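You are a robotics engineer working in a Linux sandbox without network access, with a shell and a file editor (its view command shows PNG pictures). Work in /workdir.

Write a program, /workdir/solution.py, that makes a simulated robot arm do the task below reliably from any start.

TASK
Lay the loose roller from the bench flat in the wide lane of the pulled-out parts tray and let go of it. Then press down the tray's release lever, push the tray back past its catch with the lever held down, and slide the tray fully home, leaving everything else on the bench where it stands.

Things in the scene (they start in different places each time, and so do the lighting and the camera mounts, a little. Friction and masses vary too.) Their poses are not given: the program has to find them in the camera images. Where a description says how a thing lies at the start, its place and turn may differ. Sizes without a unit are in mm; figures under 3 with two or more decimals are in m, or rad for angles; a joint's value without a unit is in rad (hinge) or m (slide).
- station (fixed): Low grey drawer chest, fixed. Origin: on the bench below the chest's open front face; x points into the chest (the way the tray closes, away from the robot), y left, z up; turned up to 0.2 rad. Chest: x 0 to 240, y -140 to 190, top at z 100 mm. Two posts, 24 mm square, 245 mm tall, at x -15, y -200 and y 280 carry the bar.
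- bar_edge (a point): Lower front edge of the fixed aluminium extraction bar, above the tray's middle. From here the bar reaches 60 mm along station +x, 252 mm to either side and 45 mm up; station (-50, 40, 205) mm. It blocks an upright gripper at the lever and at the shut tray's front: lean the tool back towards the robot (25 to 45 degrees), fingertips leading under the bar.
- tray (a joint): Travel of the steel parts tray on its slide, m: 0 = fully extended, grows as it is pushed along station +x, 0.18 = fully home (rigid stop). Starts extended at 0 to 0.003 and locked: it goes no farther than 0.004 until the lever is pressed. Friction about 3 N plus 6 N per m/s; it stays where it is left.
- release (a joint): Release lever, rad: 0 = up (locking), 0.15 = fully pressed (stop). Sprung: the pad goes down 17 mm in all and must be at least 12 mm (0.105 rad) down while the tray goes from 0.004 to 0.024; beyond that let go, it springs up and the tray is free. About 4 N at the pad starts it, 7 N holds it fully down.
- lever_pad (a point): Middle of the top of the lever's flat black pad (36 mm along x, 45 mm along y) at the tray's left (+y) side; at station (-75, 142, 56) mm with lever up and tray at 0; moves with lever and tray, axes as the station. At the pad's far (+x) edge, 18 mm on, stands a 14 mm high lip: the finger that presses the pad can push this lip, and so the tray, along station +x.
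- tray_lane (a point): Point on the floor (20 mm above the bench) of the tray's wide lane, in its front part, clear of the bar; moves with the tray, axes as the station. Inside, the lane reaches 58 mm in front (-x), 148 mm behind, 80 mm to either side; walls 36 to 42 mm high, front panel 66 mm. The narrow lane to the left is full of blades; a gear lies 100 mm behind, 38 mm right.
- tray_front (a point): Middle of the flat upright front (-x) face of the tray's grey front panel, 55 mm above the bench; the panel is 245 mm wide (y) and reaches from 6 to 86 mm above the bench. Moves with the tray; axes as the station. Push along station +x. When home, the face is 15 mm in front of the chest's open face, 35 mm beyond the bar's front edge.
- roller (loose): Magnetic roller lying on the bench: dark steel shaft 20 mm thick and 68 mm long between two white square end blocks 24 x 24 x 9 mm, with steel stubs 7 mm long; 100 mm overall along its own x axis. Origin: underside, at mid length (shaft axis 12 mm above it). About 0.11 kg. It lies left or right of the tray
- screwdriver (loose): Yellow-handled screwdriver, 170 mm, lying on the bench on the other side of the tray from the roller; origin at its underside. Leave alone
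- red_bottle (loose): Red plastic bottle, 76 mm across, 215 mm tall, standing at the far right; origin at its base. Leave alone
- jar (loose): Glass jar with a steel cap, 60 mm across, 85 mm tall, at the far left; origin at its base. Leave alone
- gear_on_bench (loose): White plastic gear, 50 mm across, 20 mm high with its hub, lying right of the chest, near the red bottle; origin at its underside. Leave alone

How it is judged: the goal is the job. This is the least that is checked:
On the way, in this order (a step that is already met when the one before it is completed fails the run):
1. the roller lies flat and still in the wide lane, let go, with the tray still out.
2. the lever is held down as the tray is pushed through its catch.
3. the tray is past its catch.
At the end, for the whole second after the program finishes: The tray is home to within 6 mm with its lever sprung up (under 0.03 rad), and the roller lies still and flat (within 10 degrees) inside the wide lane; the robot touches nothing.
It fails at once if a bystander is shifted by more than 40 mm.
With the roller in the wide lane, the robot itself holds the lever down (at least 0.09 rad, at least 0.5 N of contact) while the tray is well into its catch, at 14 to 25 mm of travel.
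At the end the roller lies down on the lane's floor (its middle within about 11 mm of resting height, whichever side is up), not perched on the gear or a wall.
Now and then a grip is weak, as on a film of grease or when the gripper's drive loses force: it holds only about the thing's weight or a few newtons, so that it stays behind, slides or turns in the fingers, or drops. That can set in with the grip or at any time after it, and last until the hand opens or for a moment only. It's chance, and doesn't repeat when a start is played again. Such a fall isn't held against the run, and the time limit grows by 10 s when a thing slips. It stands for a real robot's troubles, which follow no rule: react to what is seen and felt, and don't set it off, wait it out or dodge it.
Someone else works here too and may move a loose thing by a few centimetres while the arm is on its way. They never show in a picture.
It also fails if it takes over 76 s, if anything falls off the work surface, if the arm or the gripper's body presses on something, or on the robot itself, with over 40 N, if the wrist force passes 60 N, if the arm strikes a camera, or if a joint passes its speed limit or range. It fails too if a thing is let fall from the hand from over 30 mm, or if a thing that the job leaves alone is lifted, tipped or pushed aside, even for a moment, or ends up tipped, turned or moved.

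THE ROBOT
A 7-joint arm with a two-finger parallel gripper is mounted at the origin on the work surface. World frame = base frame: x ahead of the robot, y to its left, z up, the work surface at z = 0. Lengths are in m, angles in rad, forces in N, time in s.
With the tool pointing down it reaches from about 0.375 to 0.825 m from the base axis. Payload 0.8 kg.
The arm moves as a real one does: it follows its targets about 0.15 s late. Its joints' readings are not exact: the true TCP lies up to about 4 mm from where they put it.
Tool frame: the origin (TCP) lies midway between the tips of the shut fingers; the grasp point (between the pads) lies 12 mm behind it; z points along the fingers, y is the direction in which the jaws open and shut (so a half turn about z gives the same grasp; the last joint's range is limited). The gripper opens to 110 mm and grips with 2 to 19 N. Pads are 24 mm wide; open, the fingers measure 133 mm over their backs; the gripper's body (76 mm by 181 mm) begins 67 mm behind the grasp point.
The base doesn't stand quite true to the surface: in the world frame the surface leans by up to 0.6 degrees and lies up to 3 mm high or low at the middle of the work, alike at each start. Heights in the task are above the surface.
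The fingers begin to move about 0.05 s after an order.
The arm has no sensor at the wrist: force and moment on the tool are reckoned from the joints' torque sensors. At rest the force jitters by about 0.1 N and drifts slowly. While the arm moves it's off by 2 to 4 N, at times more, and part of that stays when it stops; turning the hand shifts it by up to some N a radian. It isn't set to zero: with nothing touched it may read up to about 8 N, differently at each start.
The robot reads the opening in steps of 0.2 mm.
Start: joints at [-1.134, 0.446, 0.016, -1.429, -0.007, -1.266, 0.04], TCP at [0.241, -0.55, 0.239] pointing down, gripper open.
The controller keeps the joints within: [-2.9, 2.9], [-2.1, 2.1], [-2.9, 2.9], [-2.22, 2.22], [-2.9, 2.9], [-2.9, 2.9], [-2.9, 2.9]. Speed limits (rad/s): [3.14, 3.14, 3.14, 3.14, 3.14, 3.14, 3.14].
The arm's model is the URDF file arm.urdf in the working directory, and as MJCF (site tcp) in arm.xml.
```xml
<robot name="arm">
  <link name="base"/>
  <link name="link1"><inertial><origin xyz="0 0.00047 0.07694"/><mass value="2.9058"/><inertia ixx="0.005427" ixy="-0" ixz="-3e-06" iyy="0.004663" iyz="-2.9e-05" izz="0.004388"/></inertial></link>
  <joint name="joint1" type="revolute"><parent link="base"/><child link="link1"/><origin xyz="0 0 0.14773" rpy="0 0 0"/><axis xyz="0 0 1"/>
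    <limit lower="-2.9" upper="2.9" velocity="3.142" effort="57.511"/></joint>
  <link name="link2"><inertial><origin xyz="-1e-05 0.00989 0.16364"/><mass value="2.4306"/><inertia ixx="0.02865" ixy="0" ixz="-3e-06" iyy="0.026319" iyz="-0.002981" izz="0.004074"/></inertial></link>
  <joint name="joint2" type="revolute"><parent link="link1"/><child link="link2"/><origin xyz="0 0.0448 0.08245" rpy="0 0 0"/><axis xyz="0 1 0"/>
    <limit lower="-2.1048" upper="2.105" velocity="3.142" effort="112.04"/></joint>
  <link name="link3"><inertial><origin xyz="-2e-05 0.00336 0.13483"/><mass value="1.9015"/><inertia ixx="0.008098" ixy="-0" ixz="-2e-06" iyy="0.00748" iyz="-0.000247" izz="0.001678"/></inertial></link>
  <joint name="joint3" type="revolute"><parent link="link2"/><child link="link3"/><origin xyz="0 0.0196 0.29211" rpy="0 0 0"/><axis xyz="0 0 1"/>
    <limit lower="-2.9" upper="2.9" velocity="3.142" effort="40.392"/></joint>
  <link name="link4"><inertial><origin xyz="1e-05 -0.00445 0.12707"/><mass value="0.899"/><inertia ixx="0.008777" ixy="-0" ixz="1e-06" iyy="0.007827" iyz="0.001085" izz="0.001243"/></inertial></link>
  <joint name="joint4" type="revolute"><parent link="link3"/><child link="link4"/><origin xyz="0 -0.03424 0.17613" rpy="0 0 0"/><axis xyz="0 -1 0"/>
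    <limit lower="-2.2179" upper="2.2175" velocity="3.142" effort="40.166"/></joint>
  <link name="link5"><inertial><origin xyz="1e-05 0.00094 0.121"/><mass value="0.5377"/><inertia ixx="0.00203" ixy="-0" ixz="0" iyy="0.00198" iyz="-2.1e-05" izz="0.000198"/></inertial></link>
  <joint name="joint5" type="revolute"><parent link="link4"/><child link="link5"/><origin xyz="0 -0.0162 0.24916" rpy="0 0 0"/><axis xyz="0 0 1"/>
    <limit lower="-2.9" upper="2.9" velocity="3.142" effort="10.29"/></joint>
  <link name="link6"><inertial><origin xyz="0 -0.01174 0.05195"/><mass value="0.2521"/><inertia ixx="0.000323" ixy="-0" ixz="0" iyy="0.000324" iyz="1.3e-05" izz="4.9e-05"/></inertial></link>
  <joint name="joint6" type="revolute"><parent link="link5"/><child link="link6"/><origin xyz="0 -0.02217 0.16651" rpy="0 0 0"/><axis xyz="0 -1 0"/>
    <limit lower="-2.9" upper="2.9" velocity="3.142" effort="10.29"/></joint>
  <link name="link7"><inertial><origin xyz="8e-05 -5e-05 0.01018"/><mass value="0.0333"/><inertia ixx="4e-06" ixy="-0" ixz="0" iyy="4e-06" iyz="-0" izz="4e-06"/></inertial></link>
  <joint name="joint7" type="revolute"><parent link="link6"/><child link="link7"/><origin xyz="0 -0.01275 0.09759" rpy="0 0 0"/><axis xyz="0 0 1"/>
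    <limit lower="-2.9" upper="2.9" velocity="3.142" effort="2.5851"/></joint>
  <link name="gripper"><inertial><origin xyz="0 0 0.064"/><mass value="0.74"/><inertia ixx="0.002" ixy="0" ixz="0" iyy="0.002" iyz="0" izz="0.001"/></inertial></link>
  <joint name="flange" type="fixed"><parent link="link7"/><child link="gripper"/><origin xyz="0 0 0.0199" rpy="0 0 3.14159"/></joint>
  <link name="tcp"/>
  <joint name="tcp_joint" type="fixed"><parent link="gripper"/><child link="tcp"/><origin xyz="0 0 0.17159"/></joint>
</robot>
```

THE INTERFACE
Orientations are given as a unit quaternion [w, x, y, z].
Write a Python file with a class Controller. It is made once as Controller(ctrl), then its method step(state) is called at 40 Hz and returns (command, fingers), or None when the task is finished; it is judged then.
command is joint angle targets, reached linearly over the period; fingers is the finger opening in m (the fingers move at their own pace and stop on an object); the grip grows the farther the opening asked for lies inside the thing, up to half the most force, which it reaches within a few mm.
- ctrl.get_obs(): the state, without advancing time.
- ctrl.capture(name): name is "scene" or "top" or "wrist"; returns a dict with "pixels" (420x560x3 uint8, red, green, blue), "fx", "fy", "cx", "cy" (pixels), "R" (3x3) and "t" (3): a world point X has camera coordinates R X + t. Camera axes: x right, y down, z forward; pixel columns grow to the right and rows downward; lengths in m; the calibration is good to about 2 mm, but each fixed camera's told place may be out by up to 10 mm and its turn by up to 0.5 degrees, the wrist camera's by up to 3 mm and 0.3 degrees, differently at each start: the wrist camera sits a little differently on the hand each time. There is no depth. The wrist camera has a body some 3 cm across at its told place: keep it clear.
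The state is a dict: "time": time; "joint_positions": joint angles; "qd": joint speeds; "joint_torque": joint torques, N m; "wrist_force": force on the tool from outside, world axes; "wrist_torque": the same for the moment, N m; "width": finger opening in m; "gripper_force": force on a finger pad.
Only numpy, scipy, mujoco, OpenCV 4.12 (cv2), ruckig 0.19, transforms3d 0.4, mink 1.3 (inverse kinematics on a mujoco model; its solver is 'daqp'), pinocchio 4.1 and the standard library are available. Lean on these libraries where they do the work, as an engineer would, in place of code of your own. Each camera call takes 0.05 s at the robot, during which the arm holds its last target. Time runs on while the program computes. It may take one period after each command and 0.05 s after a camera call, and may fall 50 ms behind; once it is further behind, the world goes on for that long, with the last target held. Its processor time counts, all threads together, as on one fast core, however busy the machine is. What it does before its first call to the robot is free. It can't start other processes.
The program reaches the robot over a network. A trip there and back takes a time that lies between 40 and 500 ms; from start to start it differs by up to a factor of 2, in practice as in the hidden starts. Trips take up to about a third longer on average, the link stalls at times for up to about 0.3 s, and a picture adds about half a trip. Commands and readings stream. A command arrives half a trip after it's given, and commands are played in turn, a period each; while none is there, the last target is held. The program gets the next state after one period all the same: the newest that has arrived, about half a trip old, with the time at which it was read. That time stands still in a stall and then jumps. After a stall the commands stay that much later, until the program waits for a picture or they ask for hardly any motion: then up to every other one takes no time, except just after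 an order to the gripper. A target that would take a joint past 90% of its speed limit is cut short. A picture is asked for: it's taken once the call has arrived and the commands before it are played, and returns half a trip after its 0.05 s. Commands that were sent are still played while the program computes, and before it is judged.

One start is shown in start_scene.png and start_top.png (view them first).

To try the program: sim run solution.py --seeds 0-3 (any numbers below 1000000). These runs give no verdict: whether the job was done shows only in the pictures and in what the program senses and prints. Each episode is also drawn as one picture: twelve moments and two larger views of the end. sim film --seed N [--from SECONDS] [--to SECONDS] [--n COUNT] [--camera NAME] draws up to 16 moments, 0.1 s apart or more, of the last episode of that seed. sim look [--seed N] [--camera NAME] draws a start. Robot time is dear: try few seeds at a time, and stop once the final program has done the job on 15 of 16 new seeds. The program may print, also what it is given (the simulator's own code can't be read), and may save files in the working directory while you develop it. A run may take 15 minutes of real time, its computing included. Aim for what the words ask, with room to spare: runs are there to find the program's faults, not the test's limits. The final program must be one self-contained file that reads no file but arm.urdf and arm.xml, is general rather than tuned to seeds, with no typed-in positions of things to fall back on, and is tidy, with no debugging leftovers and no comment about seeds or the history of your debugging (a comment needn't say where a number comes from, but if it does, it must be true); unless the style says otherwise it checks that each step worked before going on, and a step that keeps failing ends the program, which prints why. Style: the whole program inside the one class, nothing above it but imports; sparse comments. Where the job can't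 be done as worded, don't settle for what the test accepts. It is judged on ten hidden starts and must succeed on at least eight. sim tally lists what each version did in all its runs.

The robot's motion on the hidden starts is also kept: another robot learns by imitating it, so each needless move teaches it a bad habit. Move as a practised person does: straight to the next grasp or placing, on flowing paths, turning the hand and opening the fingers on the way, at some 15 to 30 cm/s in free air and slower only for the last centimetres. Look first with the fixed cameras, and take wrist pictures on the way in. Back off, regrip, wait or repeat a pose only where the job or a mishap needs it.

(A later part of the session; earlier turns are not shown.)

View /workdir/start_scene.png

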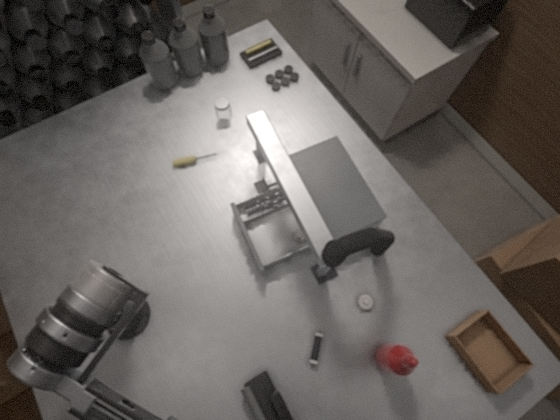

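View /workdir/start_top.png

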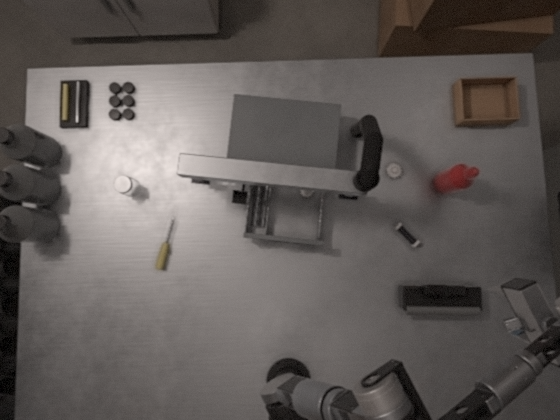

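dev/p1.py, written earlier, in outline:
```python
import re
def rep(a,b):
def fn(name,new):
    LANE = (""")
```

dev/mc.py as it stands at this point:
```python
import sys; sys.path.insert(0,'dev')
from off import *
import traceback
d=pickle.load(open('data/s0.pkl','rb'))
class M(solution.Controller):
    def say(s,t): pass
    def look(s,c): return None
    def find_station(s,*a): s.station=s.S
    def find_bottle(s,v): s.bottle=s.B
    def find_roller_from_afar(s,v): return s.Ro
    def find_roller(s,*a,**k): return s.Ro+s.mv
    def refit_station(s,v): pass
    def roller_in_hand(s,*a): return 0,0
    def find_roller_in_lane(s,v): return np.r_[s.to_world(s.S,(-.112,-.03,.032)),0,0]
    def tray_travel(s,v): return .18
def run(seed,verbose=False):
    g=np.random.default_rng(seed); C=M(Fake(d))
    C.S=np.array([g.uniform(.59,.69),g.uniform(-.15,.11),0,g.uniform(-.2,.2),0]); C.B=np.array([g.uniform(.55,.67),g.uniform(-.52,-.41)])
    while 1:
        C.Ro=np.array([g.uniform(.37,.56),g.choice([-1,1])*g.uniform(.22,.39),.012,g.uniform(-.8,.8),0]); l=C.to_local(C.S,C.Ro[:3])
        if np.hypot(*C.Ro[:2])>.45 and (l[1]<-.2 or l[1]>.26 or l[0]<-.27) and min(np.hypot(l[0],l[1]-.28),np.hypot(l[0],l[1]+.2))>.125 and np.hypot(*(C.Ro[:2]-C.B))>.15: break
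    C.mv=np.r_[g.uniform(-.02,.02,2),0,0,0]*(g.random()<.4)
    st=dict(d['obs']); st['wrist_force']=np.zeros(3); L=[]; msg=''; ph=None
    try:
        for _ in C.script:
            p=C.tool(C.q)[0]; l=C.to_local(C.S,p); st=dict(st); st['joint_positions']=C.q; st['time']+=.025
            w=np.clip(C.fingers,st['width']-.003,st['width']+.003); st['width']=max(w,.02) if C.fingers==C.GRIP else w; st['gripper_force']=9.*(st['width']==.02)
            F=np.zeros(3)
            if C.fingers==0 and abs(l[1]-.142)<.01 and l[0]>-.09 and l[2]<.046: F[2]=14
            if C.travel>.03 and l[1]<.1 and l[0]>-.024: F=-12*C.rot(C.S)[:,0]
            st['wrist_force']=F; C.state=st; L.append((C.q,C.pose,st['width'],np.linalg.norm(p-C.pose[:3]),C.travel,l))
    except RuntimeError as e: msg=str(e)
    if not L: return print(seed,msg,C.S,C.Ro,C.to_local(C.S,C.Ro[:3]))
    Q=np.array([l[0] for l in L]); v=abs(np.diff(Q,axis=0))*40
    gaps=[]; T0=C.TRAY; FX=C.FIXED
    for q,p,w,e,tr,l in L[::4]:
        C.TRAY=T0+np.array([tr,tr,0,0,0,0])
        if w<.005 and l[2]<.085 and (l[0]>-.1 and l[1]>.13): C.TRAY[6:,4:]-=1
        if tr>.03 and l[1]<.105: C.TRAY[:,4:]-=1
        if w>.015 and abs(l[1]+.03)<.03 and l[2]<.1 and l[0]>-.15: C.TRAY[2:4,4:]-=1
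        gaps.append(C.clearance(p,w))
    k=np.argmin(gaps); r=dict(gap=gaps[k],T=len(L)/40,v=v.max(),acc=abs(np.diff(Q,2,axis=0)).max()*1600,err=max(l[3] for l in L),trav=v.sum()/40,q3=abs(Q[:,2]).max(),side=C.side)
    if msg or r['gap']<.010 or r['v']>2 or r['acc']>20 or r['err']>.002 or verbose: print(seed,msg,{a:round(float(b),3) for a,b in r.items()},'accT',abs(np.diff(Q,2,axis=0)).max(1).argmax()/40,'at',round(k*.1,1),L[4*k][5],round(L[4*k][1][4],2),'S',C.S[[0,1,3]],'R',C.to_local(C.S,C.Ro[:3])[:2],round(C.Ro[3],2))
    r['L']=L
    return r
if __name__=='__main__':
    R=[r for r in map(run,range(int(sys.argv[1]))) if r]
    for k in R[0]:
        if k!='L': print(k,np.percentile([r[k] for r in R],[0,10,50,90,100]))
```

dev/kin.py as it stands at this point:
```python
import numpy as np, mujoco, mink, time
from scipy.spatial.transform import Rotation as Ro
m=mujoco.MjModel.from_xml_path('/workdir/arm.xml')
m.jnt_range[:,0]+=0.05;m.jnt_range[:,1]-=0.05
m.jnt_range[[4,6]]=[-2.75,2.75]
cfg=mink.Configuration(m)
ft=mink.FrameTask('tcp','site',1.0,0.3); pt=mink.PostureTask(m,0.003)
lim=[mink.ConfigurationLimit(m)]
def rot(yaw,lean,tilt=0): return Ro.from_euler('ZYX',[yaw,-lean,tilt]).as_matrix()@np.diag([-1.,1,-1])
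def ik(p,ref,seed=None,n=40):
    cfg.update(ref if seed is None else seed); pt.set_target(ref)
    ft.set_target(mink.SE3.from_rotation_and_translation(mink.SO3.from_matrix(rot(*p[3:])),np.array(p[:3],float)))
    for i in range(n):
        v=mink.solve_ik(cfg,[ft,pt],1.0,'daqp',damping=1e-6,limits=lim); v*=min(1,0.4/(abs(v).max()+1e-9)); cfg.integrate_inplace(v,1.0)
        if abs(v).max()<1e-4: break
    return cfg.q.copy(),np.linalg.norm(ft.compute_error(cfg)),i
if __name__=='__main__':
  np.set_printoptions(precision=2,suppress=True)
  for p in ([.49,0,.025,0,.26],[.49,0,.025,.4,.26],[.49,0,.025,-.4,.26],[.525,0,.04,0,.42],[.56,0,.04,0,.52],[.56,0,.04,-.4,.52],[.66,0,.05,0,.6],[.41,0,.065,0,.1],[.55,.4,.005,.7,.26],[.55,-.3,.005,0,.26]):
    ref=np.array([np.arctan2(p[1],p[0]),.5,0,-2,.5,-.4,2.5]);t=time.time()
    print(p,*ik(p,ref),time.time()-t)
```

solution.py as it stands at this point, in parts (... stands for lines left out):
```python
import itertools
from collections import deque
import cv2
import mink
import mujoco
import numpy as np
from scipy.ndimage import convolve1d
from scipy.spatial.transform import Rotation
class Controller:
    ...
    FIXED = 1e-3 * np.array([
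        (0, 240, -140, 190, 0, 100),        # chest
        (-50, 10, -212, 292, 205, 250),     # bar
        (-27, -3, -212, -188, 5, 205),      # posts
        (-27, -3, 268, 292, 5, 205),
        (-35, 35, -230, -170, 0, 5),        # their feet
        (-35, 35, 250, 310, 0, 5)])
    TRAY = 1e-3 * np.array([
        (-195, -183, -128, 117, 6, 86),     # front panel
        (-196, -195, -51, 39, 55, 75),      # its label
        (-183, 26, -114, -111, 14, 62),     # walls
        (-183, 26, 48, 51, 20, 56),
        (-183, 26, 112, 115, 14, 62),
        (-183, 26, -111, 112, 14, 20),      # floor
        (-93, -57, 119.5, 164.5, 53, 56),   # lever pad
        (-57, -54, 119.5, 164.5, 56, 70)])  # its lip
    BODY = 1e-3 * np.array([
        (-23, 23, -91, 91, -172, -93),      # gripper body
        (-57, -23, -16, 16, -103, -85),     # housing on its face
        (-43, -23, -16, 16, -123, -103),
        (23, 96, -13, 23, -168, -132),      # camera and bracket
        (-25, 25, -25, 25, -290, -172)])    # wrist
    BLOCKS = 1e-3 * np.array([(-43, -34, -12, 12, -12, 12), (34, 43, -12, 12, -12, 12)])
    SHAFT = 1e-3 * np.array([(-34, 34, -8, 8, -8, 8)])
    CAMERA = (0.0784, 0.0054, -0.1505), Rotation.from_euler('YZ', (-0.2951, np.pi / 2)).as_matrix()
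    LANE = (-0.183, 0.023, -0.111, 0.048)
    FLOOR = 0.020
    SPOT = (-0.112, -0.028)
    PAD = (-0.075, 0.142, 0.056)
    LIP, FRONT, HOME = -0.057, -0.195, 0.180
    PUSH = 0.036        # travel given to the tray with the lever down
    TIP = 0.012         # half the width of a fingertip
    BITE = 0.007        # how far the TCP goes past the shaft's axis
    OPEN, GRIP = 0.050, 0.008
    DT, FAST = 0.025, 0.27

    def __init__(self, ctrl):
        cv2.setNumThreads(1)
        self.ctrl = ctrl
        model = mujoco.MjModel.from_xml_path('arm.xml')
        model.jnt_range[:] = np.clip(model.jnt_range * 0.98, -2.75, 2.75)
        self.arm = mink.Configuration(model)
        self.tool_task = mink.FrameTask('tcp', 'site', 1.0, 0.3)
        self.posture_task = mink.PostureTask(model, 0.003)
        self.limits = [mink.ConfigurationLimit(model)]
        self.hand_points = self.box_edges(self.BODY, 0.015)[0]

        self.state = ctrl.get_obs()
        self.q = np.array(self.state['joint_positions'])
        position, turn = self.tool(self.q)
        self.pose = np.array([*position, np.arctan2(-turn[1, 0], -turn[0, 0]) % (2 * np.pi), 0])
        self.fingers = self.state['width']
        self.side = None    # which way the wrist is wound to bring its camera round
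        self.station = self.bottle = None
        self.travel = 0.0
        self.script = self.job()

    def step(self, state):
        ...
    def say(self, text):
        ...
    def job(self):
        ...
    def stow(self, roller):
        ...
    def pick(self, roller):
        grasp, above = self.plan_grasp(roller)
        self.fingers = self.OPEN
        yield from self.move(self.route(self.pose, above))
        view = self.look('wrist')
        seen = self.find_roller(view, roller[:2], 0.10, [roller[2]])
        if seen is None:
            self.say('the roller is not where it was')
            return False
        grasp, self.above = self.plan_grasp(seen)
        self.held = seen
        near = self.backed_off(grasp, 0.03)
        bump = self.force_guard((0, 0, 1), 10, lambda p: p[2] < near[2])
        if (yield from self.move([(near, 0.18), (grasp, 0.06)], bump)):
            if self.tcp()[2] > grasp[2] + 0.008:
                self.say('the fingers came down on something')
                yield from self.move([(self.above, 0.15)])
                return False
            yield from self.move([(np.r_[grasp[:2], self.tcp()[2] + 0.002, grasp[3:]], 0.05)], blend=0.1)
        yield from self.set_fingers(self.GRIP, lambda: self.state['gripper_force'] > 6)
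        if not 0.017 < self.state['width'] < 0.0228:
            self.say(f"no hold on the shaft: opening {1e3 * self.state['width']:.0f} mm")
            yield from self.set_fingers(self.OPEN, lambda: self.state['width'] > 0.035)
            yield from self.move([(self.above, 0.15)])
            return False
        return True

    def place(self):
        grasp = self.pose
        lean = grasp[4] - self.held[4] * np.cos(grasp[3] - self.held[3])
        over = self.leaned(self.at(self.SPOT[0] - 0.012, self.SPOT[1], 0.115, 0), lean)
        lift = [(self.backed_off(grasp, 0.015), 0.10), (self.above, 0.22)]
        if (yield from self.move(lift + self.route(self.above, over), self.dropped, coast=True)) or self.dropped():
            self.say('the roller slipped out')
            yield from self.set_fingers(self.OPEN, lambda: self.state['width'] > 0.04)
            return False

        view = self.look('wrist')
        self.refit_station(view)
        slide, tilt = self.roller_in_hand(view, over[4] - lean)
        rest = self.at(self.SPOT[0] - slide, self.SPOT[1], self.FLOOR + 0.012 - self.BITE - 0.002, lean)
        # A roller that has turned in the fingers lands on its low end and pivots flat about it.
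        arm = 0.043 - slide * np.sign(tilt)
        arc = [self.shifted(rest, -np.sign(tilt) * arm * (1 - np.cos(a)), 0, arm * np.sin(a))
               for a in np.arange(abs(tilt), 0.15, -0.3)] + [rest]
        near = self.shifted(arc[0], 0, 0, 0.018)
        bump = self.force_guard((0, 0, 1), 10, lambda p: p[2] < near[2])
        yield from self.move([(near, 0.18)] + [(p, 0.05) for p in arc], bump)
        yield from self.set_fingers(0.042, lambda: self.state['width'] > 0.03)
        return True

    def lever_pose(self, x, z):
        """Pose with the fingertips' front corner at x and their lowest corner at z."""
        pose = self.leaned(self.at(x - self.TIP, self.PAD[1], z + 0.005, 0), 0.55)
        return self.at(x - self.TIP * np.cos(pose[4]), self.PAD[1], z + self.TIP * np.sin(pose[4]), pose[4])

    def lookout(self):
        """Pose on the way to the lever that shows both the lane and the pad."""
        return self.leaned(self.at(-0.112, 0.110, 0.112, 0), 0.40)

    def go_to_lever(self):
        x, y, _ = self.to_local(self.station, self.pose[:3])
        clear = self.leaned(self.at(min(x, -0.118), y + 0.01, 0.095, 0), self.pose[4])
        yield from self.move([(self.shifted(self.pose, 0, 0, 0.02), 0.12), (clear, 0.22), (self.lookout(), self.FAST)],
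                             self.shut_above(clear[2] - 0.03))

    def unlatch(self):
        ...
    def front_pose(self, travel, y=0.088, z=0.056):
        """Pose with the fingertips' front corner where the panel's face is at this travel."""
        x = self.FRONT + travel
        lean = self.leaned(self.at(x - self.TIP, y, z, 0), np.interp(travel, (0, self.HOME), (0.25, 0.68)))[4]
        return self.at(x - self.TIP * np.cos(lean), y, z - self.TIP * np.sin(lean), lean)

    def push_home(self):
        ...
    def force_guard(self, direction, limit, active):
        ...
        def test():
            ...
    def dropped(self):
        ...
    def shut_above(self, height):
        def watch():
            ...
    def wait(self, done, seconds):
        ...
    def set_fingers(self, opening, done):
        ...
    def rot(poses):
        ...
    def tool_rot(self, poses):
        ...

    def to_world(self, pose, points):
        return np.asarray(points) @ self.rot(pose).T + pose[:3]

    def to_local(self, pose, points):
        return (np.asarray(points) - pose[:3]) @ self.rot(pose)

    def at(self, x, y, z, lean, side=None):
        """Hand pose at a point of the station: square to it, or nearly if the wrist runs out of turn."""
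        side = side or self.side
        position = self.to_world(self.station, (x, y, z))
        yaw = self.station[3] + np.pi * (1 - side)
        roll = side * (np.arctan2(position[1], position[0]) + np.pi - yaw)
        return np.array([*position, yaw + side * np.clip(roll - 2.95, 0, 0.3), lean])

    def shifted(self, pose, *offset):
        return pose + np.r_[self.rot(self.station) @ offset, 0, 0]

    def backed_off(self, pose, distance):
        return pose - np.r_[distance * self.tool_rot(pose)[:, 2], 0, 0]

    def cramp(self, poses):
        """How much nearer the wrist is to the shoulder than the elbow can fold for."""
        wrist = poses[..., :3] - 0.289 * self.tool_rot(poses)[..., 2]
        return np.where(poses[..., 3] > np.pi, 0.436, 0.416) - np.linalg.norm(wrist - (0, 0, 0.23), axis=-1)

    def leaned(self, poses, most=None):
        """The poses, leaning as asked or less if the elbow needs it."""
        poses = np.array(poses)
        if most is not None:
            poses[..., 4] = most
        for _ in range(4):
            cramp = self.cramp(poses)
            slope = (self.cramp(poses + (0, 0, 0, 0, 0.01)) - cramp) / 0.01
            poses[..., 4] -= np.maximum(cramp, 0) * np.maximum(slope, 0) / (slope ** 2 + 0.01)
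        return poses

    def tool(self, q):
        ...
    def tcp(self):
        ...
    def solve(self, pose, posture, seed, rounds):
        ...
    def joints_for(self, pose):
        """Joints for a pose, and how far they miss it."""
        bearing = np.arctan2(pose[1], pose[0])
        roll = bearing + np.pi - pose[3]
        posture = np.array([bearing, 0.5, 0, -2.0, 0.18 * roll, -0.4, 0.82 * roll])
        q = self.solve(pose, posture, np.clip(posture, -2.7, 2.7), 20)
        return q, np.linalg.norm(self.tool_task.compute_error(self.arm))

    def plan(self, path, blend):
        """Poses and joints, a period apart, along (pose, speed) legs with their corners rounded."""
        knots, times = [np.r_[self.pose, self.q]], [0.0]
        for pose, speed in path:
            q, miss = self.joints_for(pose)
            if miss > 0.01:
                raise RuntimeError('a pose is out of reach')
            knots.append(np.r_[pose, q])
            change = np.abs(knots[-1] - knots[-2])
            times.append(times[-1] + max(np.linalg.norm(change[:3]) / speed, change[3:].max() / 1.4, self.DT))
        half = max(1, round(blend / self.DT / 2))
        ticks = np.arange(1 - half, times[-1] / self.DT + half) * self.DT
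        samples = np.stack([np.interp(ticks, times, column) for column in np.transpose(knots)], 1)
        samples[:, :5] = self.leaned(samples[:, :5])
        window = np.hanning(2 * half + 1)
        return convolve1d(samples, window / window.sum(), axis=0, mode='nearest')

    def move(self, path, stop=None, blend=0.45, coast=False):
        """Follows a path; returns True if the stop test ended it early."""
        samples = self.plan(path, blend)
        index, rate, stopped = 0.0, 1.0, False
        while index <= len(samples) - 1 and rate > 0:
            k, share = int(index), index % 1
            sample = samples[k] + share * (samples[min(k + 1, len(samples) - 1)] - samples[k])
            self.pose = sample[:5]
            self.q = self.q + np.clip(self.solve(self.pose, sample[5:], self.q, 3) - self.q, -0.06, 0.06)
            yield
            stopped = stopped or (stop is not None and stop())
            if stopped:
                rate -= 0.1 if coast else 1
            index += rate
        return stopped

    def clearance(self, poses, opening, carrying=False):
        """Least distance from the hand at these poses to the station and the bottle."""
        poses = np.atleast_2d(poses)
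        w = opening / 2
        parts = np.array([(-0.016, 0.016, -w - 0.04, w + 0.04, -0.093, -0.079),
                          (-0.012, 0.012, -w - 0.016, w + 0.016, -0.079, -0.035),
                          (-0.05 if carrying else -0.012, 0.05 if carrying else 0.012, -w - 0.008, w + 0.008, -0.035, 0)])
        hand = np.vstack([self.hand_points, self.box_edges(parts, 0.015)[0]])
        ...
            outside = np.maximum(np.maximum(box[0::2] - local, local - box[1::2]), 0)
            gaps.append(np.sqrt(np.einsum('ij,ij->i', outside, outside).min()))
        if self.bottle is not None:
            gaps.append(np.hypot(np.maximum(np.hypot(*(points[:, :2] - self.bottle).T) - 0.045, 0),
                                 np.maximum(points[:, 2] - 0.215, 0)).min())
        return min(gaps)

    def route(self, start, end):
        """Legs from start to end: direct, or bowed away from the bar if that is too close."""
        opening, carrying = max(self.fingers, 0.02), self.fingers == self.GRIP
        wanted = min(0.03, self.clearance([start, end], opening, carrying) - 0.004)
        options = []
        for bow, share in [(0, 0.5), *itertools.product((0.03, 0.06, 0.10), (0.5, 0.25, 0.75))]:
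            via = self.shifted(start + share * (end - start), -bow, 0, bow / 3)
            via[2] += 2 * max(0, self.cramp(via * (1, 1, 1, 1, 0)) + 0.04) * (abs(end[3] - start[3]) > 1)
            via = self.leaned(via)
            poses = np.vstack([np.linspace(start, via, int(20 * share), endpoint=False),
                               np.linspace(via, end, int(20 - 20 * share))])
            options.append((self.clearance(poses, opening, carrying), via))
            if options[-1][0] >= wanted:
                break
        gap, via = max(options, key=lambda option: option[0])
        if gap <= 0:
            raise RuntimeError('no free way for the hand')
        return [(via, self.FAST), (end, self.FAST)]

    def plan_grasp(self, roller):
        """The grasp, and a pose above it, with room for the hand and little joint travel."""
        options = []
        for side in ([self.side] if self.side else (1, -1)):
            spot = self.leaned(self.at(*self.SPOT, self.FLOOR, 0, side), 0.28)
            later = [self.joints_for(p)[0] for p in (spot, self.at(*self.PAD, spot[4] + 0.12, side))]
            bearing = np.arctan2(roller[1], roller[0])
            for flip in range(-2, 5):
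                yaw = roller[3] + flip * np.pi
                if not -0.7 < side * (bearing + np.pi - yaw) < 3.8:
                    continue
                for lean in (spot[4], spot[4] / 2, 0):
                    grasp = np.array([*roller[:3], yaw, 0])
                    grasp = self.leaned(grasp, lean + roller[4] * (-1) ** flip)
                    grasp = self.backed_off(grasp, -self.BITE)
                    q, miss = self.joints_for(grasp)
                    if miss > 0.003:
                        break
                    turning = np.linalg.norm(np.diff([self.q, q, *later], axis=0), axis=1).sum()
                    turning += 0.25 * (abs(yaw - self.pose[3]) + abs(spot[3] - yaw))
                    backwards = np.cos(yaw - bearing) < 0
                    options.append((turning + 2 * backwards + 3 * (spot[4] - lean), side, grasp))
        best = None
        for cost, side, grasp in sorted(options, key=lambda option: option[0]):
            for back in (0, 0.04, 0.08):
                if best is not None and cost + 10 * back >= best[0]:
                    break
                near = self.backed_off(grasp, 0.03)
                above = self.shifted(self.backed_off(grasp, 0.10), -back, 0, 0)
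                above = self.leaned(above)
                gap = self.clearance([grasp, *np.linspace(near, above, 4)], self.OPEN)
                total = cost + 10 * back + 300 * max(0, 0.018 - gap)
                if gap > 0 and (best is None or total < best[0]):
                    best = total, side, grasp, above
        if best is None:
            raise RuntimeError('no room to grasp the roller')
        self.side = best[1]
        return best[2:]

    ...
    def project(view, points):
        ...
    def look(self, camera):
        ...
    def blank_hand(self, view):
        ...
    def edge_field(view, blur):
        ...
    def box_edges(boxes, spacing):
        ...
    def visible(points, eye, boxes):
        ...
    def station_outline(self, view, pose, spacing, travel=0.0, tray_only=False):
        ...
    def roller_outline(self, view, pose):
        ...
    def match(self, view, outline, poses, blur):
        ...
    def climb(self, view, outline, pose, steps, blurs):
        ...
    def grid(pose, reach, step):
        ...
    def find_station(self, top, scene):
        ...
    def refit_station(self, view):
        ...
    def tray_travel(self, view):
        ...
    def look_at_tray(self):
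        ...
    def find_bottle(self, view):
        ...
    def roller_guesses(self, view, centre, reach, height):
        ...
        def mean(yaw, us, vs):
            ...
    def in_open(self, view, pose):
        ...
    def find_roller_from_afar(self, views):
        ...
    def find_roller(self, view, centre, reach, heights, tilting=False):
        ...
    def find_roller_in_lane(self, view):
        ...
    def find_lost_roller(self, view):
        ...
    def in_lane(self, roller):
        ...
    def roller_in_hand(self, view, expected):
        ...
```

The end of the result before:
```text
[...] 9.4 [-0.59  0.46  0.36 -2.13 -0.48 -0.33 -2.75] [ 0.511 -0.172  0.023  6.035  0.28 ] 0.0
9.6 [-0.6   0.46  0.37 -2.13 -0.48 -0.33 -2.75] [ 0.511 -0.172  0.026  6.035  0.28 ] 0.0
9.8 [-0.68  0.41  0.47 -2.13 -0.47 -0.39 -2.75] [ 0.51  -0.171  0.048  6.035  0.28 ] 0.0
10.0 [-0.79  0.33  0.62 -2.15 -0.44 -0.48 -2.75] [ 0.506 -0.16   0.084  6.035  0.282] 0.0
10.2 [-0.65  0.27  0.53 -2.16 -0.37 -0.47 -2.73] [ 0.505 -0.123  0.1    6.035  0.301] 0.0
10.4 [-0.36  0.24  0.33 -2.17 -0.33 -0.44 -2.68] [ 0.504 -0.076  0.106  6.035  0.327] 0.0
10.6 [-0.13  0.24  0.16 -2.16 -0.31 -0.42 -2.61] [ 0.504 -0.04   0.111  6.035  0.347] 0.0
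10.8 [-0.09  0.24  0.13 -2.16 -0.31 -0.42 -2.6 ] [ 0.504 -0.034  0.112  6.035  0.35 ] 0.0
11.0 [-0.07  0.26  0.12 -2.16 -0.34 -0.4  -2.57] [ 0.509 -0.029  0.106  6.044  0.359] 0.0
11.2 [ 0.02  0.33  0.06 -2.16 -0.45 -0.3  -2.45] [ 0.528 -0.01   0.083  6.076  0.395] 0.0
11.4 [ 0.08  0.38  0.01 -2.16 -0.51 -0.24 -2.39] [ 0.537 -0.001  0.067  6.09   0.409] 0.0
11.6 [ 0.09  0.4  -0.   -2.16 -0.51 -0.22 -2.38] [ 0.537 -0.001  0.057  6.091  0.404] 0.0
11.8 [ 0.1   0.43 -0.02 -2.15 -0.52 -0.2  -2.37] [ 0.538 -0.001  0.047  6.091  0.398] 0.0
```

```bash
cd /workdir; cat > dev/p4.py <<'E'
import sys; sys.path.insert(0,'dev')
import p1; from p1 import rep,fn
rep("mink.FrameTask('tcp', 'site', 1.0, 0.3)","mink.FrameTask('tcp', 'site', 10.0, 1.0)")
rep("mink.PostureTask(model, 0.003)","mink.PostureTask(model, [0.02, 0.02, 0.1, 0.02, 0.08, 0.02, 0.1])")
fn('at','''
    def at(self, x, y, z, lean, side=None):
        """Hand pose at a point of the station: square to it, or nearly if the wrist runs out of turn."""
        side = side or self.side
        position = self.to_world(self.station, (x, y, z))
        yaw = self.station[3] + np.pi * (1 - side)
        roll = side * (np.arctan2(position[1], position[0]) + np.pi - yaw)
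        relief = np.clip(roll - np.interp(lean, (0.25, 0.55), (2.95, np.pi)), 0, 0.3)
        return self.leaned([*position, yaw + side * relief, lean])
''')
rep('''    def leaned(self, poses, most=None):''','''    def leaned(self, poses):''')
rep('''        if most is not None:
            poses[..., 4] = most
''','')
rep("self.leaned(self.at(self.SPOT[0] - 0.012, self.SPOT[1], 0.115, 0), lean)","self.at(self.SPOT[0] - 0.012, self.SPOT[1], 0.115, lean)")
rep("self.leaned(self.at(x - self.TIP, self.PAD[1], z + 0.005, 0), 0.55)","self.at(x - self.TIP, self.PAD[1], z + 0.005, 0.55)")
rep("self.leaned(self.at(-0.112, 0.110, 0.112, 0), 0.40)","self.at(-0.112, 0.110, 0.112, 0.40)")
rep("self.leaned(self.at(min(x, -0.118), y + 0.01, 0.095, 0), self.pose[4])","self.at(min(x, -0.118), y + 0.01, 0.095, self.pose[4])")
rep("self.leaned(self.at(x - self.TIP, y, z, 0), np.interp(travel, (0, self.HOME), (0.25, 0.68)))[4]","self.at(x - self.TIP, y, z, np.interp(travel, (0, self.HOME), (0.25, 0.64)))[4]")
rep("self.leaned(self.at(*self.SPOT, self.FLOOR, 0, side), 0.28)","self.at(*self.SPOT, self.FLOOR, 0.28, side)")
rep("""                    grasp = np.array([*roller[:3], yaw, 0])
                    grasp = self.leaned(grasp, lean + roller[4] * (-1) ** flip)
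""","""                    grasp = self.leaned([*roller[:3], yaw, lean + roller[4] * (-1) ** flip])
""")
rep("if miss > 0.003:","if miss > 0.04:")
fn('solve','''
    def solve(self, pose, seed=None, rounds=20):
        """Joints for a pose, and how far they miss it. The forearm takes the turn the last joint can't."""
        bearing = np.arctan2(pose[1], pose[0])
        roll = bearing + np.pi - pose[3]
        last = roll / (1 + (roll / 2.75) ** 6) ** (1 / 6)
        posture = np.array([bearing, 0.5, 0, -1.9, roll - last, -0.5, last])
        self.arm.update(posture if seed is None else seed)
        self.posture_task.set_target(posture)
        self.tool_task.set_target(mink.SE3.from_rotation_and_translation(
            mink.SO3.from_matrix(self.tool_rot(pose)), pose[:3]))
        for _ in range(rounds):
            dq = mink.solve_ik(self.arm, [self.tool_task, self.posture_task], 1.0, 'daqp', 0.01, limits=self.limits)
            self.arm.integrate_inplace(dq / max(1, np.abs(dq).max() / 0.4), 1.0)
            if np.abs(dq).max() < 3e-4:
                break
        return self.arm.q.copy(), np.linalg.norm(self.tool_task.compute_error(self.arm) * self.tool_task.cost)
''')
import re
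p1.s=re.sub(r"    def joints_for\(.*?\n\n(?=    def plan\()","",p1.s,flags=re.S).replace('self.joints_for(','self.solve(')
fn('plan','''
    def plan(self, path, blend):
        """Poses, a period apart, along (pose, speed) legs with their corners rounded."""
        knots = np.array([self.pose] + [pose for pose, _ in path])
        legs = np.abs(np.diff(knots, axis=0))
        times = np.max([np.linalg.norm(legs[:, :3], axis=1) / [speed for _, speed in path],
                        legs[:, 3] / 1.5, legs[:, 4] / 0.7], axis=0)
        times = np.r_[0, np.cumsum(times + 1e-6)]
        half = max(1, round(blend / self.DT / 2))
        ticks = np.arange(1 - half, times[-1] / self.DT + half) * self.DT
        poses = self.leaned(np.stack([np.interp(ticks, times, column) for column in knots.T], 1))
        window = np.hanning(2 * half + 1)
        return convolve1d(poses, window / window.sum(), axis=0, mode='nearest')
''')
fn('move','''
    def move(self, path, stop=None, blend=0.45, coast=False):
        """Follows a path; returns True if the stop test ended it early."""
        poses = self.plan(path, blend)
        index, rate, stopped = 0.0, 1.0, False
        while index <= len(poses) - 1 and rate > 0:
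            k = int(index)
            self.pose = poses[k] + index % 1 * (poses[min(k + 1, len(poses) - 1)] - poses[k])
            q, miss = self.solve(self.pose, self.q, 3)
            if miss > 0.2:
                raise RuntimeError('the path leaves the reach of the arm')
            self.q = self.q + np.clip(q - self.q, -0.06, 0.06)
            yield
            stopped = stopped or (stop is not None and stop())
            if stopped:
                rate -= 0.1 if coast else 1
            index += rate
        return stopped
''')
open('solution.py','w').write(p1.s)
E
python dev/p4.py
python - <<'E'
s=open('/workdir/dev/mc.py').read()
s=s.replace("C.travel,l))","C.travel,l,np.linalg.norm(Ro.from_matrix(C.tool(C.q)[1].T@C.tool_rot(C.pose)).as_rotvec())))").replace("for q,p,w,e,tr,l in","for q,p,w,e,tr,l,_ in").replace("side=C.side)","side=C.side,oe=max(l[6] for l in L))").replace("import traceback","from scipy.spatial.transform import Rotation as Ro").replace("or verbose","or r['oe']>.04 or verbose")
open('/workdir/dev/mc.py','w').write(s)
E
time python dev/mc.py 150 | cut -c1-290 | tail -40
```

```text
25  {'gap': 0.013, 'T': 14.075, 'v': 2.4, 'acc': 56.897, 'err': 0.002, 'trav': 16.059, 'q3': 0.473, 'side': 1.0, 'oe': 0.014} accT 1.825 at 10.1 [-0.031  0.142  0.045] 0.55 S [ 0.606 -0.15  -0.113] R [-0.175 -0.225] -0.61
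29  {'gap': 0.013, 'T': 14.375, 'v': 2.4, 'acc': 67.004, 'err': 0.026, 'trav': 20.892, 'q3': 0.883, 'side': 1.0, 'oe': 0.08} accT 2.075 at 10.3 [-0.031  0.142  0.046] 0.55 S [ 0.595 -0.018  0.008] R [-0.223 -0.265] -0.76
30  {'gap': 0.01, 'T': 16.175, 'v': 1.769, 'acc': 36.636, 'err': 0.0, 'trav': 23.081, 'q3': 0.74, 'side': 1.0, 'oe': 0.022} accT 3.125 at 11.6 [-0.064  0.142  0.044] 0.55 S [ 0.614 -0.038 -0.163] R [-0.126  0.324] 0.43
33  {'gap': 0.014, 'T': 16.5, 'v': 1.731, 'acc': 37.918, 'err': 0.0, 'trav': 21.937, 'q3': 0.376, 'side': -1.0, 'oe': 0.023} accT 7.5 at 15.9 [-0.023  0.088  0.049] 0.61 S [ 0.634 -0.002  0.163] R [-0.142  0.342] -0.48
34 no room to grasp the roller {'gap': 0.023, 'T': 1.675, 'v': 1.297, 'acc': 5.902, 'err': 0.0, 'trav': 2.642, 'q3': 0.143, 'side': 1.0, 'oe': 0.003} accT 0.15 at 1.6 [-0.044 -0.468  0.102] 0.25 S [ 0.59   0.077 -0.103] R [-0.03 -0.45] 0.8
36  {'gap': 0.006, 'T': 16.95, 'v': 2.104, 'acc': 37.959, 'err': 0.001, 'trav': 22.194, 'q3': 0.503, 'side': -1.0, 'oe': 0.06} accT 7.875 at 13.4 [-0.043  0.144  0.071] 0.43 S [ 0.608 -0.046  0.158] R [-0.074  0.432] -0.41
42  {'gap': 0.014, 'T': 16.875, 'v': 1.887, 'acc': 28.112, 'err': 0.0, 'trav': 20.375, 'q3': 0.453, 'side': -1.0, 'oe': 0.023} accT 7.875 at 16.3 [-0.024  0.088  0.049] 0.63 S [ 0.667 -0.036  0.143] R [-0.055  0.402] -0.6
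45  {'gap': 0.013, 'T': 16.35, 'v': 1.781, 'acc': 24.526, 'err': 0.0, 'trav': 20.056, 'q3': 0.622, 'side': 1.0, 'oe': 0.02} accT 3.2 at 11.8 [-0.062  0.142  0.045] 0.55 S [ 0.647 -0.013  0.105] R [-0.113  0.353] 0.54
52  {'gap': 0.011, 'T': 14.775, 'v': 2.02, 'acc': 34.001, 'err': 0.0, 'trav': 16.224, 'q3': 0.448, 'side': 1.0, 'oe': 0.017} accT 1.925 at 10.2 [-0.064  0.142  0.045] 0.55 S [ 0.652 -0.001  0.008] R [-0.262 -0.384] -0.7
53  {'gap': 0.011, 'T': 14.05, 'v': 1.397, 'acc': 28.378, 'err': 0.0, 'trav': 19.1, 'q3': 0.851, 'side': 1.0, 'oe': 0.023} accT 5.175 at 10.4 [-0.032  0.142  0.062] 0.55 S [ 0.591  0.037 -0.068] R [-0.087 -0.294] 0.45
56  {'gap': 0.014, 'T': 16.225, 'v': 2.4, 'acc': 66.505, 'err': 0.027, 'trav': 26.687, 'q3': 1.198, 'side': 1.0, 'oe': 0.089} accT 2.5 at 15.6 [-0.024  0.088  0.049] 0.63 S [ 0.663 -0.146  0.192] R [-0.168  0.41 ] 0.15
64  {'gap': 0.01, 'T': 14.6, 'v': 1.83, 'acc': 24.163, 'err': 0.0, 'trav': 17.461, 'q3': 0.725, 'side': 1.0, 'oe': 0.021} accT 1.9 at 10.0 [-0.066  0.142  0.044] 0.55 S [ 0.684 -0.014 -0.174] R [-0.24  -0.359] -0.56
65  {'gap': 0.011, 'T': 14.4, 'v': 2.4, 'acc': 63.297, 'err': 0.03, 'trav': 21.904, 'q3': 0.919, 'side': 1.0, 'oe': 0.089} accT 1.775 at 10.4 [-0.031  0.142  0.045] 0.55 S [ 0.595 -0.015 -0.05 ] R [-0.21  -0.269] -0.76
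67  {'gap': 0.014, 'T': 16.6, 'v': 1.865, 'acc': 29.104, 'err': 0.0, 'trav': 21.781, 'q3': 0.44, 'side': -1.0, 'oe': 0.026} accT 7.575 at 16.0 [-0.024  0.088  0.049] 0.62 S [ 0.631 -0.117  0.006] R [-0.177  0.398] -0.66
71  {'gap': 0.014, 'T': 16.075, 'v': 1.252, 'acc': 23.654, 'err': 0.0, 'trav': 21.181, 'q3': 0.501, 'side': -1.0, 'oe': 0.024} accT 6.625 at 15.5 [-0.024  0.088  0.05 ] 0.57 S [ 0.615 -0.013  0.104] R [-0.208  0.29 ] 0.15
75  {'gap': 0.014, 'T': 17.1, 'v': 1.483, 'acc': 29.958, 'err': 0.0, 'trav': 23.462, 'q3': 0.651, 'side': 1.0, 'oe': 0.02} accT 3.325 at 16.5 [-0.024  0.088  0.049] 0.62 S [ 0.611 -0.11   0.066] R [-0.066  0.497] 0.59
79  {'gap': 0.014, 'T': 14.1, 'v': 2.4, 'acc': 60.906, 'err': 0.007, 'trav': 18.649, 'q3': 0.66, 'side': 1.0, 'oe': 0.04} accT 1.975 at 13.5 [-0.024  0.088  0.049] 0.63 S [ 0.682 -0.131  0.169] R [-0.31  -0.102] -0.63
83  {'gap': 0.013, 'T': 16.7, 'v': 1.346, 'acc': 20.97, 'err': 0.001, 'trav': 22.669, 'q3': 0.697, 'side': -1.0, 'oe': 0.043} accT 16.45 at 13.1 [-0.036  0.143  0.069] 0.53 S [ 0.622 -0.138  0.052] R [-0.115  0.448] 0.1
86  {'gap': 0.014, 'T': 16.2, 'v': 1.598, 'acc': 28.242, 'err': 0.0, 'trav': 20.328, 'q3': 0.621, 'side': -1.0, 'oe': 0.026} accT 6.95 at 15.6 [-0.024  0.088  0.049] 0.63 S [ 0.652 -0.104  0.046] R [-0.2    0.359] -0.36
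89  {'gap': 0.011, 'T': 16.025, 'v': 1.83, 'acc': 37.952, 'err': 0.0, 'trav': 19.628, 'q3': 0.479, 'side': 1.0, 'oe': 0.021} accT 3.175 at 11.4 [-0.068  0.142  0.045] 0.55 S [0.648 0.05  0.092] R [-0.219  0.275] 0.72
95  {'gap': 0.01, 'T': 14.35, 'v': 1.889, 'acc': 23.962, 'err': 0.001, 'trav': 18.502, 'q3': 0.923, 'side': 1.0, 'oe': 0.027} accT 5.275 at 9.8 [-0.062  0.142  0.044] 0.55 S [ 0.644  0.087 -0.11 ] R [-0.134 -0.457] 0.47
97  {'gap': 0.012, 'T': 14.375, 'v': 1.719, 'acc': 27.455, 'err': 0.0, 'trav': 14.738, 'q3': 0.327, 'side': 1.0, 'oe': 0.012} accT 1.85 at 9.8 [-0.064  0.142  0.045] 0.55 S [ 0.657 -0.038  0.008] R [-0.16  -0.341] -0.53
98  {'gap': 0.01, 'T': 14.375, 'v': 2.073, 'acc': 31.447, 'err': 0.001, 'trav': 19.211, 'q3': 0.966, 'side': 1.0, 'oe': 0.031} accT 1.75 at 9.8 [-0.064  0.142  0.044] 0.55 S [ 0.684  0.071 -0.171] R [-0.193 -0.337] -0.34
112  {'gap': 0.012, 'T': 16.2, 'v': 1.825, 'acc': 25.789, 'err': 0.0, 'trav': 21.834, 'q3': 0.638, 'side': 1.0, 'oe': 0.022} accT 3.35 at 12.2 [-0.031  0.142  0.045] 0.55 S [0.602 0.069 0.119] R [-0.16  0.31] 0.77
117  {'gap': 0.014, 'T': 16.75, 'v': 1.523, 'acc': 29.745, 'err': 0.0, 'trav': 20.744, 'q3': 0.456, 'side': -1.0, 'oe': 0.021} accT 7.65 at 16.2 [-0.024  0.088  0.049] 0.63 S [ 0.678 -0.109  0.042] R [-0.233  0.406] -0.51
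132  {'gap': 0.012, 'T': 16.475, 'v': 1.723, 'acc': 26.097, 'err': 0.0, 'trav': 22.15, 'q3': 0.638, 'side': 1.0, 'oe': 0.023} accT 3.375 at 12.5 [-0.031  0.142  0.045] 0.55 S [0.604 0.059 0.098] R [-0.146  0.344] 0.75
134  {'gap': 0.012, 'T': 14.275, 'v': 1.765, 'acc': 24.073, 'err': 0.0, 'trav': 14.462, 'q3': 0.376, 'side': 1.0, 'oe': 0.012} accT 1.775 at 9.7 [-0.064  0.142  0.045] 0.55 S [ 0.687 -0.019  0.018] R [-0.171 -0.31 ] -0.48
135  {'gap': 0.014, 'T': 16.475, 'v': 2.4, 'acc': 35.99, 'err': 0.004, 'trav': 23.206, 'q3': 0.703, 'side': 1.0, 'oe': 0.025} accT 2.975 at 15.9 [-0.024  0.088  0.049] 0.63 S [ 0.645 -0.077  0.16 ] R [-0.176  0.416] 0.59
141  {'gap': 0.011, 'T': 14.4, 'v': 1.681, 'acc': 24.53, 'err': 0.001, 'trav': 19.159, 'q3': 1.16, 'side': 1.0, 'oe': 0.045} accT 4.95 at 9.8 [-0.066  0.142  0.045] 0.55 S [ 0.664  0.109 -0.199] R [-0.101 -0.407] 0.06
142  {'gap': 0.0, 'T': 15.2, 'v': 2.385, 'acc': 64.842, 'err': 0.001, 'trav': 21.812, 'q3': 1.249, 'side': -1.0, 'oe': 0.033} accT 3.5 at 2.1 [-0.172 -0.224  0.091] 0.23 S [ 0.592 -0.122  0.059] R [-0.193 -0.213] -0.36
145  {'gap': 0.014, 'T': 16.0, 'v': 1.644, 'acc': 34.734, 'err': 0.001, 'trav': 21.961, 'q3': 0.772, 'side': -1.0, 'oe': 0.037} accT 6.325 at 15.4 [-0.024  0.088  0.049] 0.63 S [ 0.65  -0.08   0.148] R [-0.179  0.33 ] 0.02
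gap [0.    0.01  0.013 0.014 0.023]
T [ 1.675 13.925 14.663 16.775 17.275]
v [0.893 1.03  1.643 1.944 2.4  ]
acc [ 5.097  6.499 12.655 34.86  67.004]
err [0.    0.    0.    0.001 0.03 ]
trav [ 2.642 14.663 18.436 21.687 26.687]
q3 [0.143 0.267 0.479 0.846 1.249]
side [-1. -1.  1.  1.  1.]
oe [0.003 0.01  0.016 0.03  0.1  ]

real	0m45.576s
user	0m46.032s
sys	0m0.119s
```

```bash
cd /workdir; cat > dev/p5.py <<'E'
import sys; sys.path.insert(0,'dev')
import p1; from p1 import rep,fn
fn('plan','''
    def plan(self, path, blend):
        """Rows of pose and joints, a period apart, along (pose, speed) legs with rounded corners."""
        rows, times, start = [np.r_[self.pose, self.q]], [0.0], self.pose
        for end, speed in path:
            length = np.linalg.norm(end[:3] - start[:3])
            count = 1 + int(max(length / 0.015, np.abs(end[3:] - start[3:]).max() / 0.08))
            for pose in self.leaned(np.linspace(start, end, count + 1)[1:]):
                q, miss = self.solve(pose, rows[-1][5:], 6)
                if miss > 0.2:
                    raise RuntimeError('the path leaves the reach of the arm')
                rows.append(np.r_[pose, q])
                turn = np.abs(rows[-1] - rows[-2])[3:].max()
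                times.append(times[-1] + max(length / count / speed, turn / self.TURN, 1e-6))
            start = end
        half = max(1, round(blend / self.DT / 2))
        ticks = np.arange(1 - half, times[-1] / self.DT + half) * self.DT
        rows = np.stack([np.interp(ticks, times, column) for column in np.transpose(rows)], 1)
        window = np.hanning(2 * half + 1)
        return convolve1d(rows, window / window.sum(), axis=0, mode='nearest')
''')
fn('move','''
    def move(self, path, stop=None, blend=0.45, coast=False):
        """Follows a path; returns True if the stop test ended it early."""
        rows = self.plan(path, blend)
        index, rate, stopped = 0.0, 1.0, False
        while index <= len(rows) - 1 and rate > 0:
            k = int(index)
            self.pose, self.q = np.split(rows[k] + index % 1 * (rows[min(k + 1, len(rows) - 1)] - rows[k]), [5])
            yield
            stopped = stopped or (stop is not None and stop())
            if stopped:
                rate -= 0.1 if coast else 1
            index += rate
        return stopped
''')
rep("DT, FAST = 0.025, 0.27","DT, FAST, TURN = 0.025, 0.27, 1.5")
fn('route','''
    def route(self, start, end):
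        """Legs from start to end: direct, or bowed away from the station if that is too close."""
        opening, carrying = max(self.fingers, 0.02), self.fingers == self.GRIP
        wanted = min(0.03, self.clearance([start, end], opening, carrying) - 0.004)
        options = []
        for (back, up), share in [((0, 0), 0.5), *itertools.product(
                ((0.03, 0.01), (0, 0.04), (0.06, 0.02), (0.10, 0.04)), (0.5, 0.2, 0.8))]:
            via = self.shifted(start + share * (end - start), -back, 0, up)
            if abs(end[3] - start[3]) > 1:
                via[2] += 2 * max(0, self.cramp(via * (1, 1, 1, 1, 0)) + 0.04)
            poses = self.leaned(np.vstack([np.linspace(start, via, round(30 * share), endpoint=False),
                                           np.linspace(via, end, round(30 - 30 * share))]))
            options.append((self.clearance(poses, opening, carrying), via))
            if options[-1][0] >= wanted:
                break
        gap, via = max(options, key=lambda option: option[0])
        if gap <= 0:
            raise RuntimeError('no free way for the hand')
        return [(via, self.FAST), (end, self.FAST)]
''')
fn('plan_grasp','''
    def grasps(self, roller, side):
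        """Reachable grasps with the wrist wound to one side, as (cost, pose), cheapest first."""
        spot = self.at(*self.SPOT, self.FLOOR, 0.28, side)
        later = [self.solve(p)[0] for p in (spot, self.at(*self.PAD, 0.5, side))]
        bearing = np.arctan2(roller[1], roller[0])
        options = []
        for flip, share in itertools.product(range(-2, 5), (1, 0.5, 0)):
            yaw = roller[3] + flip * np.pi
            if -0.7 < side * (bearing + np.pi - yaw) < 3.8:
                grasp = self.leaned([*roller[:3], yaw, share * spot[4] + roller[4] * (-1) ** flip])
                grasp = self.backed_off(grasp, -self.BITE)
                q, miss = self.solve(grasp)
                cost = np.linalg.norm(np.diff([self.q, q, *later], axis=0), axis=1).sum()
                cost += 0.25 * (abs(yaw - self.pose[3]) + abs(spot[3] - yaw))
                if miss < 0.04:
                    options.append((cost + 2 * (np.cos(yaw - bearing) < 0) + 1 - share, grasp))
        return sorted(options, key=lambda option: option[0])

    def plan_grasp(self, roller):
        """The grasp, and a pose above it, with room for the hand and little joint travel."""
        choices = {side: self.grasps(roller, side) for side in ([self.side] if self.side else (1, -1))}
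        for side in sorted(filter(choices.get, choices), key=lambda side: choices[side][0][0]):
            best = (np.inf,)
            for (cost, grasp), back in itertools.product(choices[side], (0, 0.04, 0.08)):
                if cost + 10 * back < best[0]:
                    above = self.leaned(self.shifted(self.backed_off(grasp, 0.10), -back, 0, 0))
                    gap = self.clearance([grasp, *np.linspace(self.backed_off(grasp, 0.03), above, 4)], self.OPEN)
                    total = cost + 10 * back + 250 * max(0, 0.018 - gap)
                    if gap > 0 and total < best[0]:
                        best = total, grasp, above
            if best[0] < np.inf:
                self.side = side
                return best[1:]
        raise RuntimeError('no room to grasp the roller')
''')
open('solution.py','w').write(p1.s)
E
python dev/p5.py; sed -i "s/r\['gap'\]<.010/r['gap']<.009/; s/r\['err'\]>.002/r['err']>.004/" dev/mc.py
time python dev/mc.py 200 | cut -c1-290 | tail -40
```

```text
2  {'gap': 0.009, 'T': 14.875, 'v': 1.253, 'acc': 7.082, 'err': 0.001, 'trav': 18.975, 'q3': 0.623, 'side': -1.0, 'oe': 0.046} accT 8.225 at 11.3 [-0.039  0.143  0.07 ] 0.48 S [ 0.616 -0.072  0.126] R [-0.151 -0.226] -0.56
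3  {'gap': 0.004, 'T': 16.125, 'v': 1.165, 'acc': 6.244, 'err': 0.003, 'trav': 20.751, 'q3': 0.564, 'side': -1.0, 'oe': 0.102} accT 7.3 at 12.6 [-0.047  0.144  0.071] 0.39 S [ 0.599 -0.088  0.121] R [-0.105  0.351] 0.38
34 no room to grasp the roller {'gap': 0.023, 'T': 1.675, 'v': 1.292, 'acc': 5.794, 'err': 0.0, 'trav': 2.66, 'q3': 0.143, 'side': 1.0, 'oe': 0.004} accT 0.175 at 1.6 [-0.044 -0.468  0.102] 0.25 S [ 0.59   0.077 -0.103] R [-0.03 -0.45] 0.8
36  {'gap': 0.007, 'T': 17.0, 'v': 1.458, 'acc': 6.6, 'err': 0.001, 'trav': 22.134, 'q3': 0.503, 'side': -1.0, 'oe': 0.06} accT 8.15 at 13.4 [-0.036  0.142  0.069] 0.45 S [ 0.608 -0.046  0.158] R [-0.074  0.432] -0.41
83  {'gap': 0.014, 'T': 16.725, 'v': 1.444, 'acc': 7.526, 'err': 0.002, 'trav': 22.666, 'q3': 0.697, 'side': -1.0, 'oe': 0.052} accT 10.05 at 13.1 [-0.034  0.142  0.067] 0.54 S [ 0.622 -0.138  0.052] R [-0.115  0.448] 0.1
87  {'gap': 0.01, 'T': 16.375, 'v': 1.5, 'acc': 6.164, 'err': 0.003, 'trav': 24.986, 'q3': 1.09, 'side': 1.0, 'oe': 0.049} accT 10.525 at 11.8 [-0.064  0.142  0.044] 0.55 S [ 0.647  0.054 -0.131] R [-0.272  0.218] 0.37
138  {'gap': 0.01, 'T': 14.925, 'v': 1.5, 'acc': 6.816, 'err': 0.005, 'trav': 19.72, 'q3': 0.918, 'side': 1.0, 'oe': 0.024} accT 12.175 at 10.3 [-0.068  0.142  0.045] 0.55 S [0.647 0.054 0.024] R [-0.172 -0.299] -0.67
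141  {'gap': 0.011, 'T': 14.5, 'v': 1.5, 'acc': 7.182, 'err': 0.002, 'trav': 19.134, 'q3': 1.16, 'side': 1.0, 'oe': 0.045} accT 11.75 at 9.9 [-0.066  0.142  0.045] 0.55 S [ 0.664  0.109 -0.199] R [-0.101 -0.407] 0.06
158  {'gap': 0.011, 'T': 14.925, 'v': 1.5, 'acc': 6.667, 'err': 0.004, 'trav': 16.944, 'q3': 0.735, 'side': 1.0, 'oe': 0.021} accT 0.175 at 10.3 [-0.068  0.142  0.045] 0.55 S [0.687 0.052 0.038] R [-0.167 -0.355] -0.62
162  {'gap': 0.006, 'T': 16.0, 'v': 1.431, 'acc': 6.319, 'err': 0.001, 'trav': 21.315, 'q3': 0.7, 'side': -1.0, 'oe': 0.038} accT 9.35 at 12.4 [-0.036  0.142  0.069] 0.45 S [ 0.597 -0.089  0.058] R [-0.176  0.328] -0.15
173 no free way for the hand [ 0.597 -0.018  0.    -0.088  0.   ] [0.55  0.378 0.012 0.637 0.   ] [-0.082  0.39   0.012]
184  {'gap': 0.005, 'T': 16.3, 'v': 1.367, 'acc': 6.575, 'err': 0.001, 'trav': 20.962, 'q3': 0.443, 'side': -1.0, 'oe': 0.033} accT 7.45 at 12.7 [-0.039  0.143  0.07 ] 0.43 S [0.592 0.002 0.152] R [-0.132  0.308] -0.43
185  {'gap': 0.011, 'T': 16.275, 'v': 1.5, 'acc': 6.977, 'err': 0.003, 'trav': 25.735, 'q3': 1.07, 'side': 1.0, 'oe': 0.045} accT 16.075 at 11.7 [-0.064  0.142  0.045] 0.54 S [ 0.612 -0.01  -0.056] R [-0.223  0.27 ] 0.33
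186  {'gap': 0.013, 'T': 16.65, 'v': 1.5, 'acc': 5.941, 'err': 0.002, 'trav': 23.929, 'q3': 1.038, 'side': 1.0, 'oe': 0.05} accT 13.9 at 12.1 [-0.062  0.142  0.045] 0.55 S [0.645 0.015 0.149] R [-0.195  0.34 ] 0.42
190  {'gap': 0.013, 'T': 17.15, 'v': 1.5, 'acc': 9.101, 'err': 0.002, 'trav': 25.762, 'q3': 1.033, 'side': -1.0, 'oe': 0.083} accT 10.425 at 13.6 [-0.039  0.143  0.07 ] 0.53 S [ 0.643 -0.128  0.196] R [-0.063  0.481] -0.32
195  {'gap': 0.003, 'T': 17.025, 'v': 1.336, 'acc': 7.457, 'err': 0.003, 'trav': 23.517, 'q3': 0.722, 'side': -1.0, 'oe': 0.121} accT 10.325 at 13.3 [-0.032  0.142  0.061] 0.41 S [ 0.593 -0.128  0.113] R [-0.138  0.477] 0.13
gap [0.003 0.01  0.013 0.014 0.023]
T [ 1.675 14.075 14.925 16.9   17.275]
v [0.891 1.043 1.482 1.5   1.5  ]
acc [ 5.191  5.859  6.667  7.415 10.451]
err [0.    0.001 0.001 0.002 0.005]
trav [ 2.66  14.757 18.531 22.006 26.665]
q3 [0.143 0.271 0.503 0.911 1.198]
side [-1. -1.  1.  1.  1.]
oe [0.004 0.011 0.017 0.031 0.121]

real	0m45.513s
user	0m45.871s
sys	0m0.180s
```

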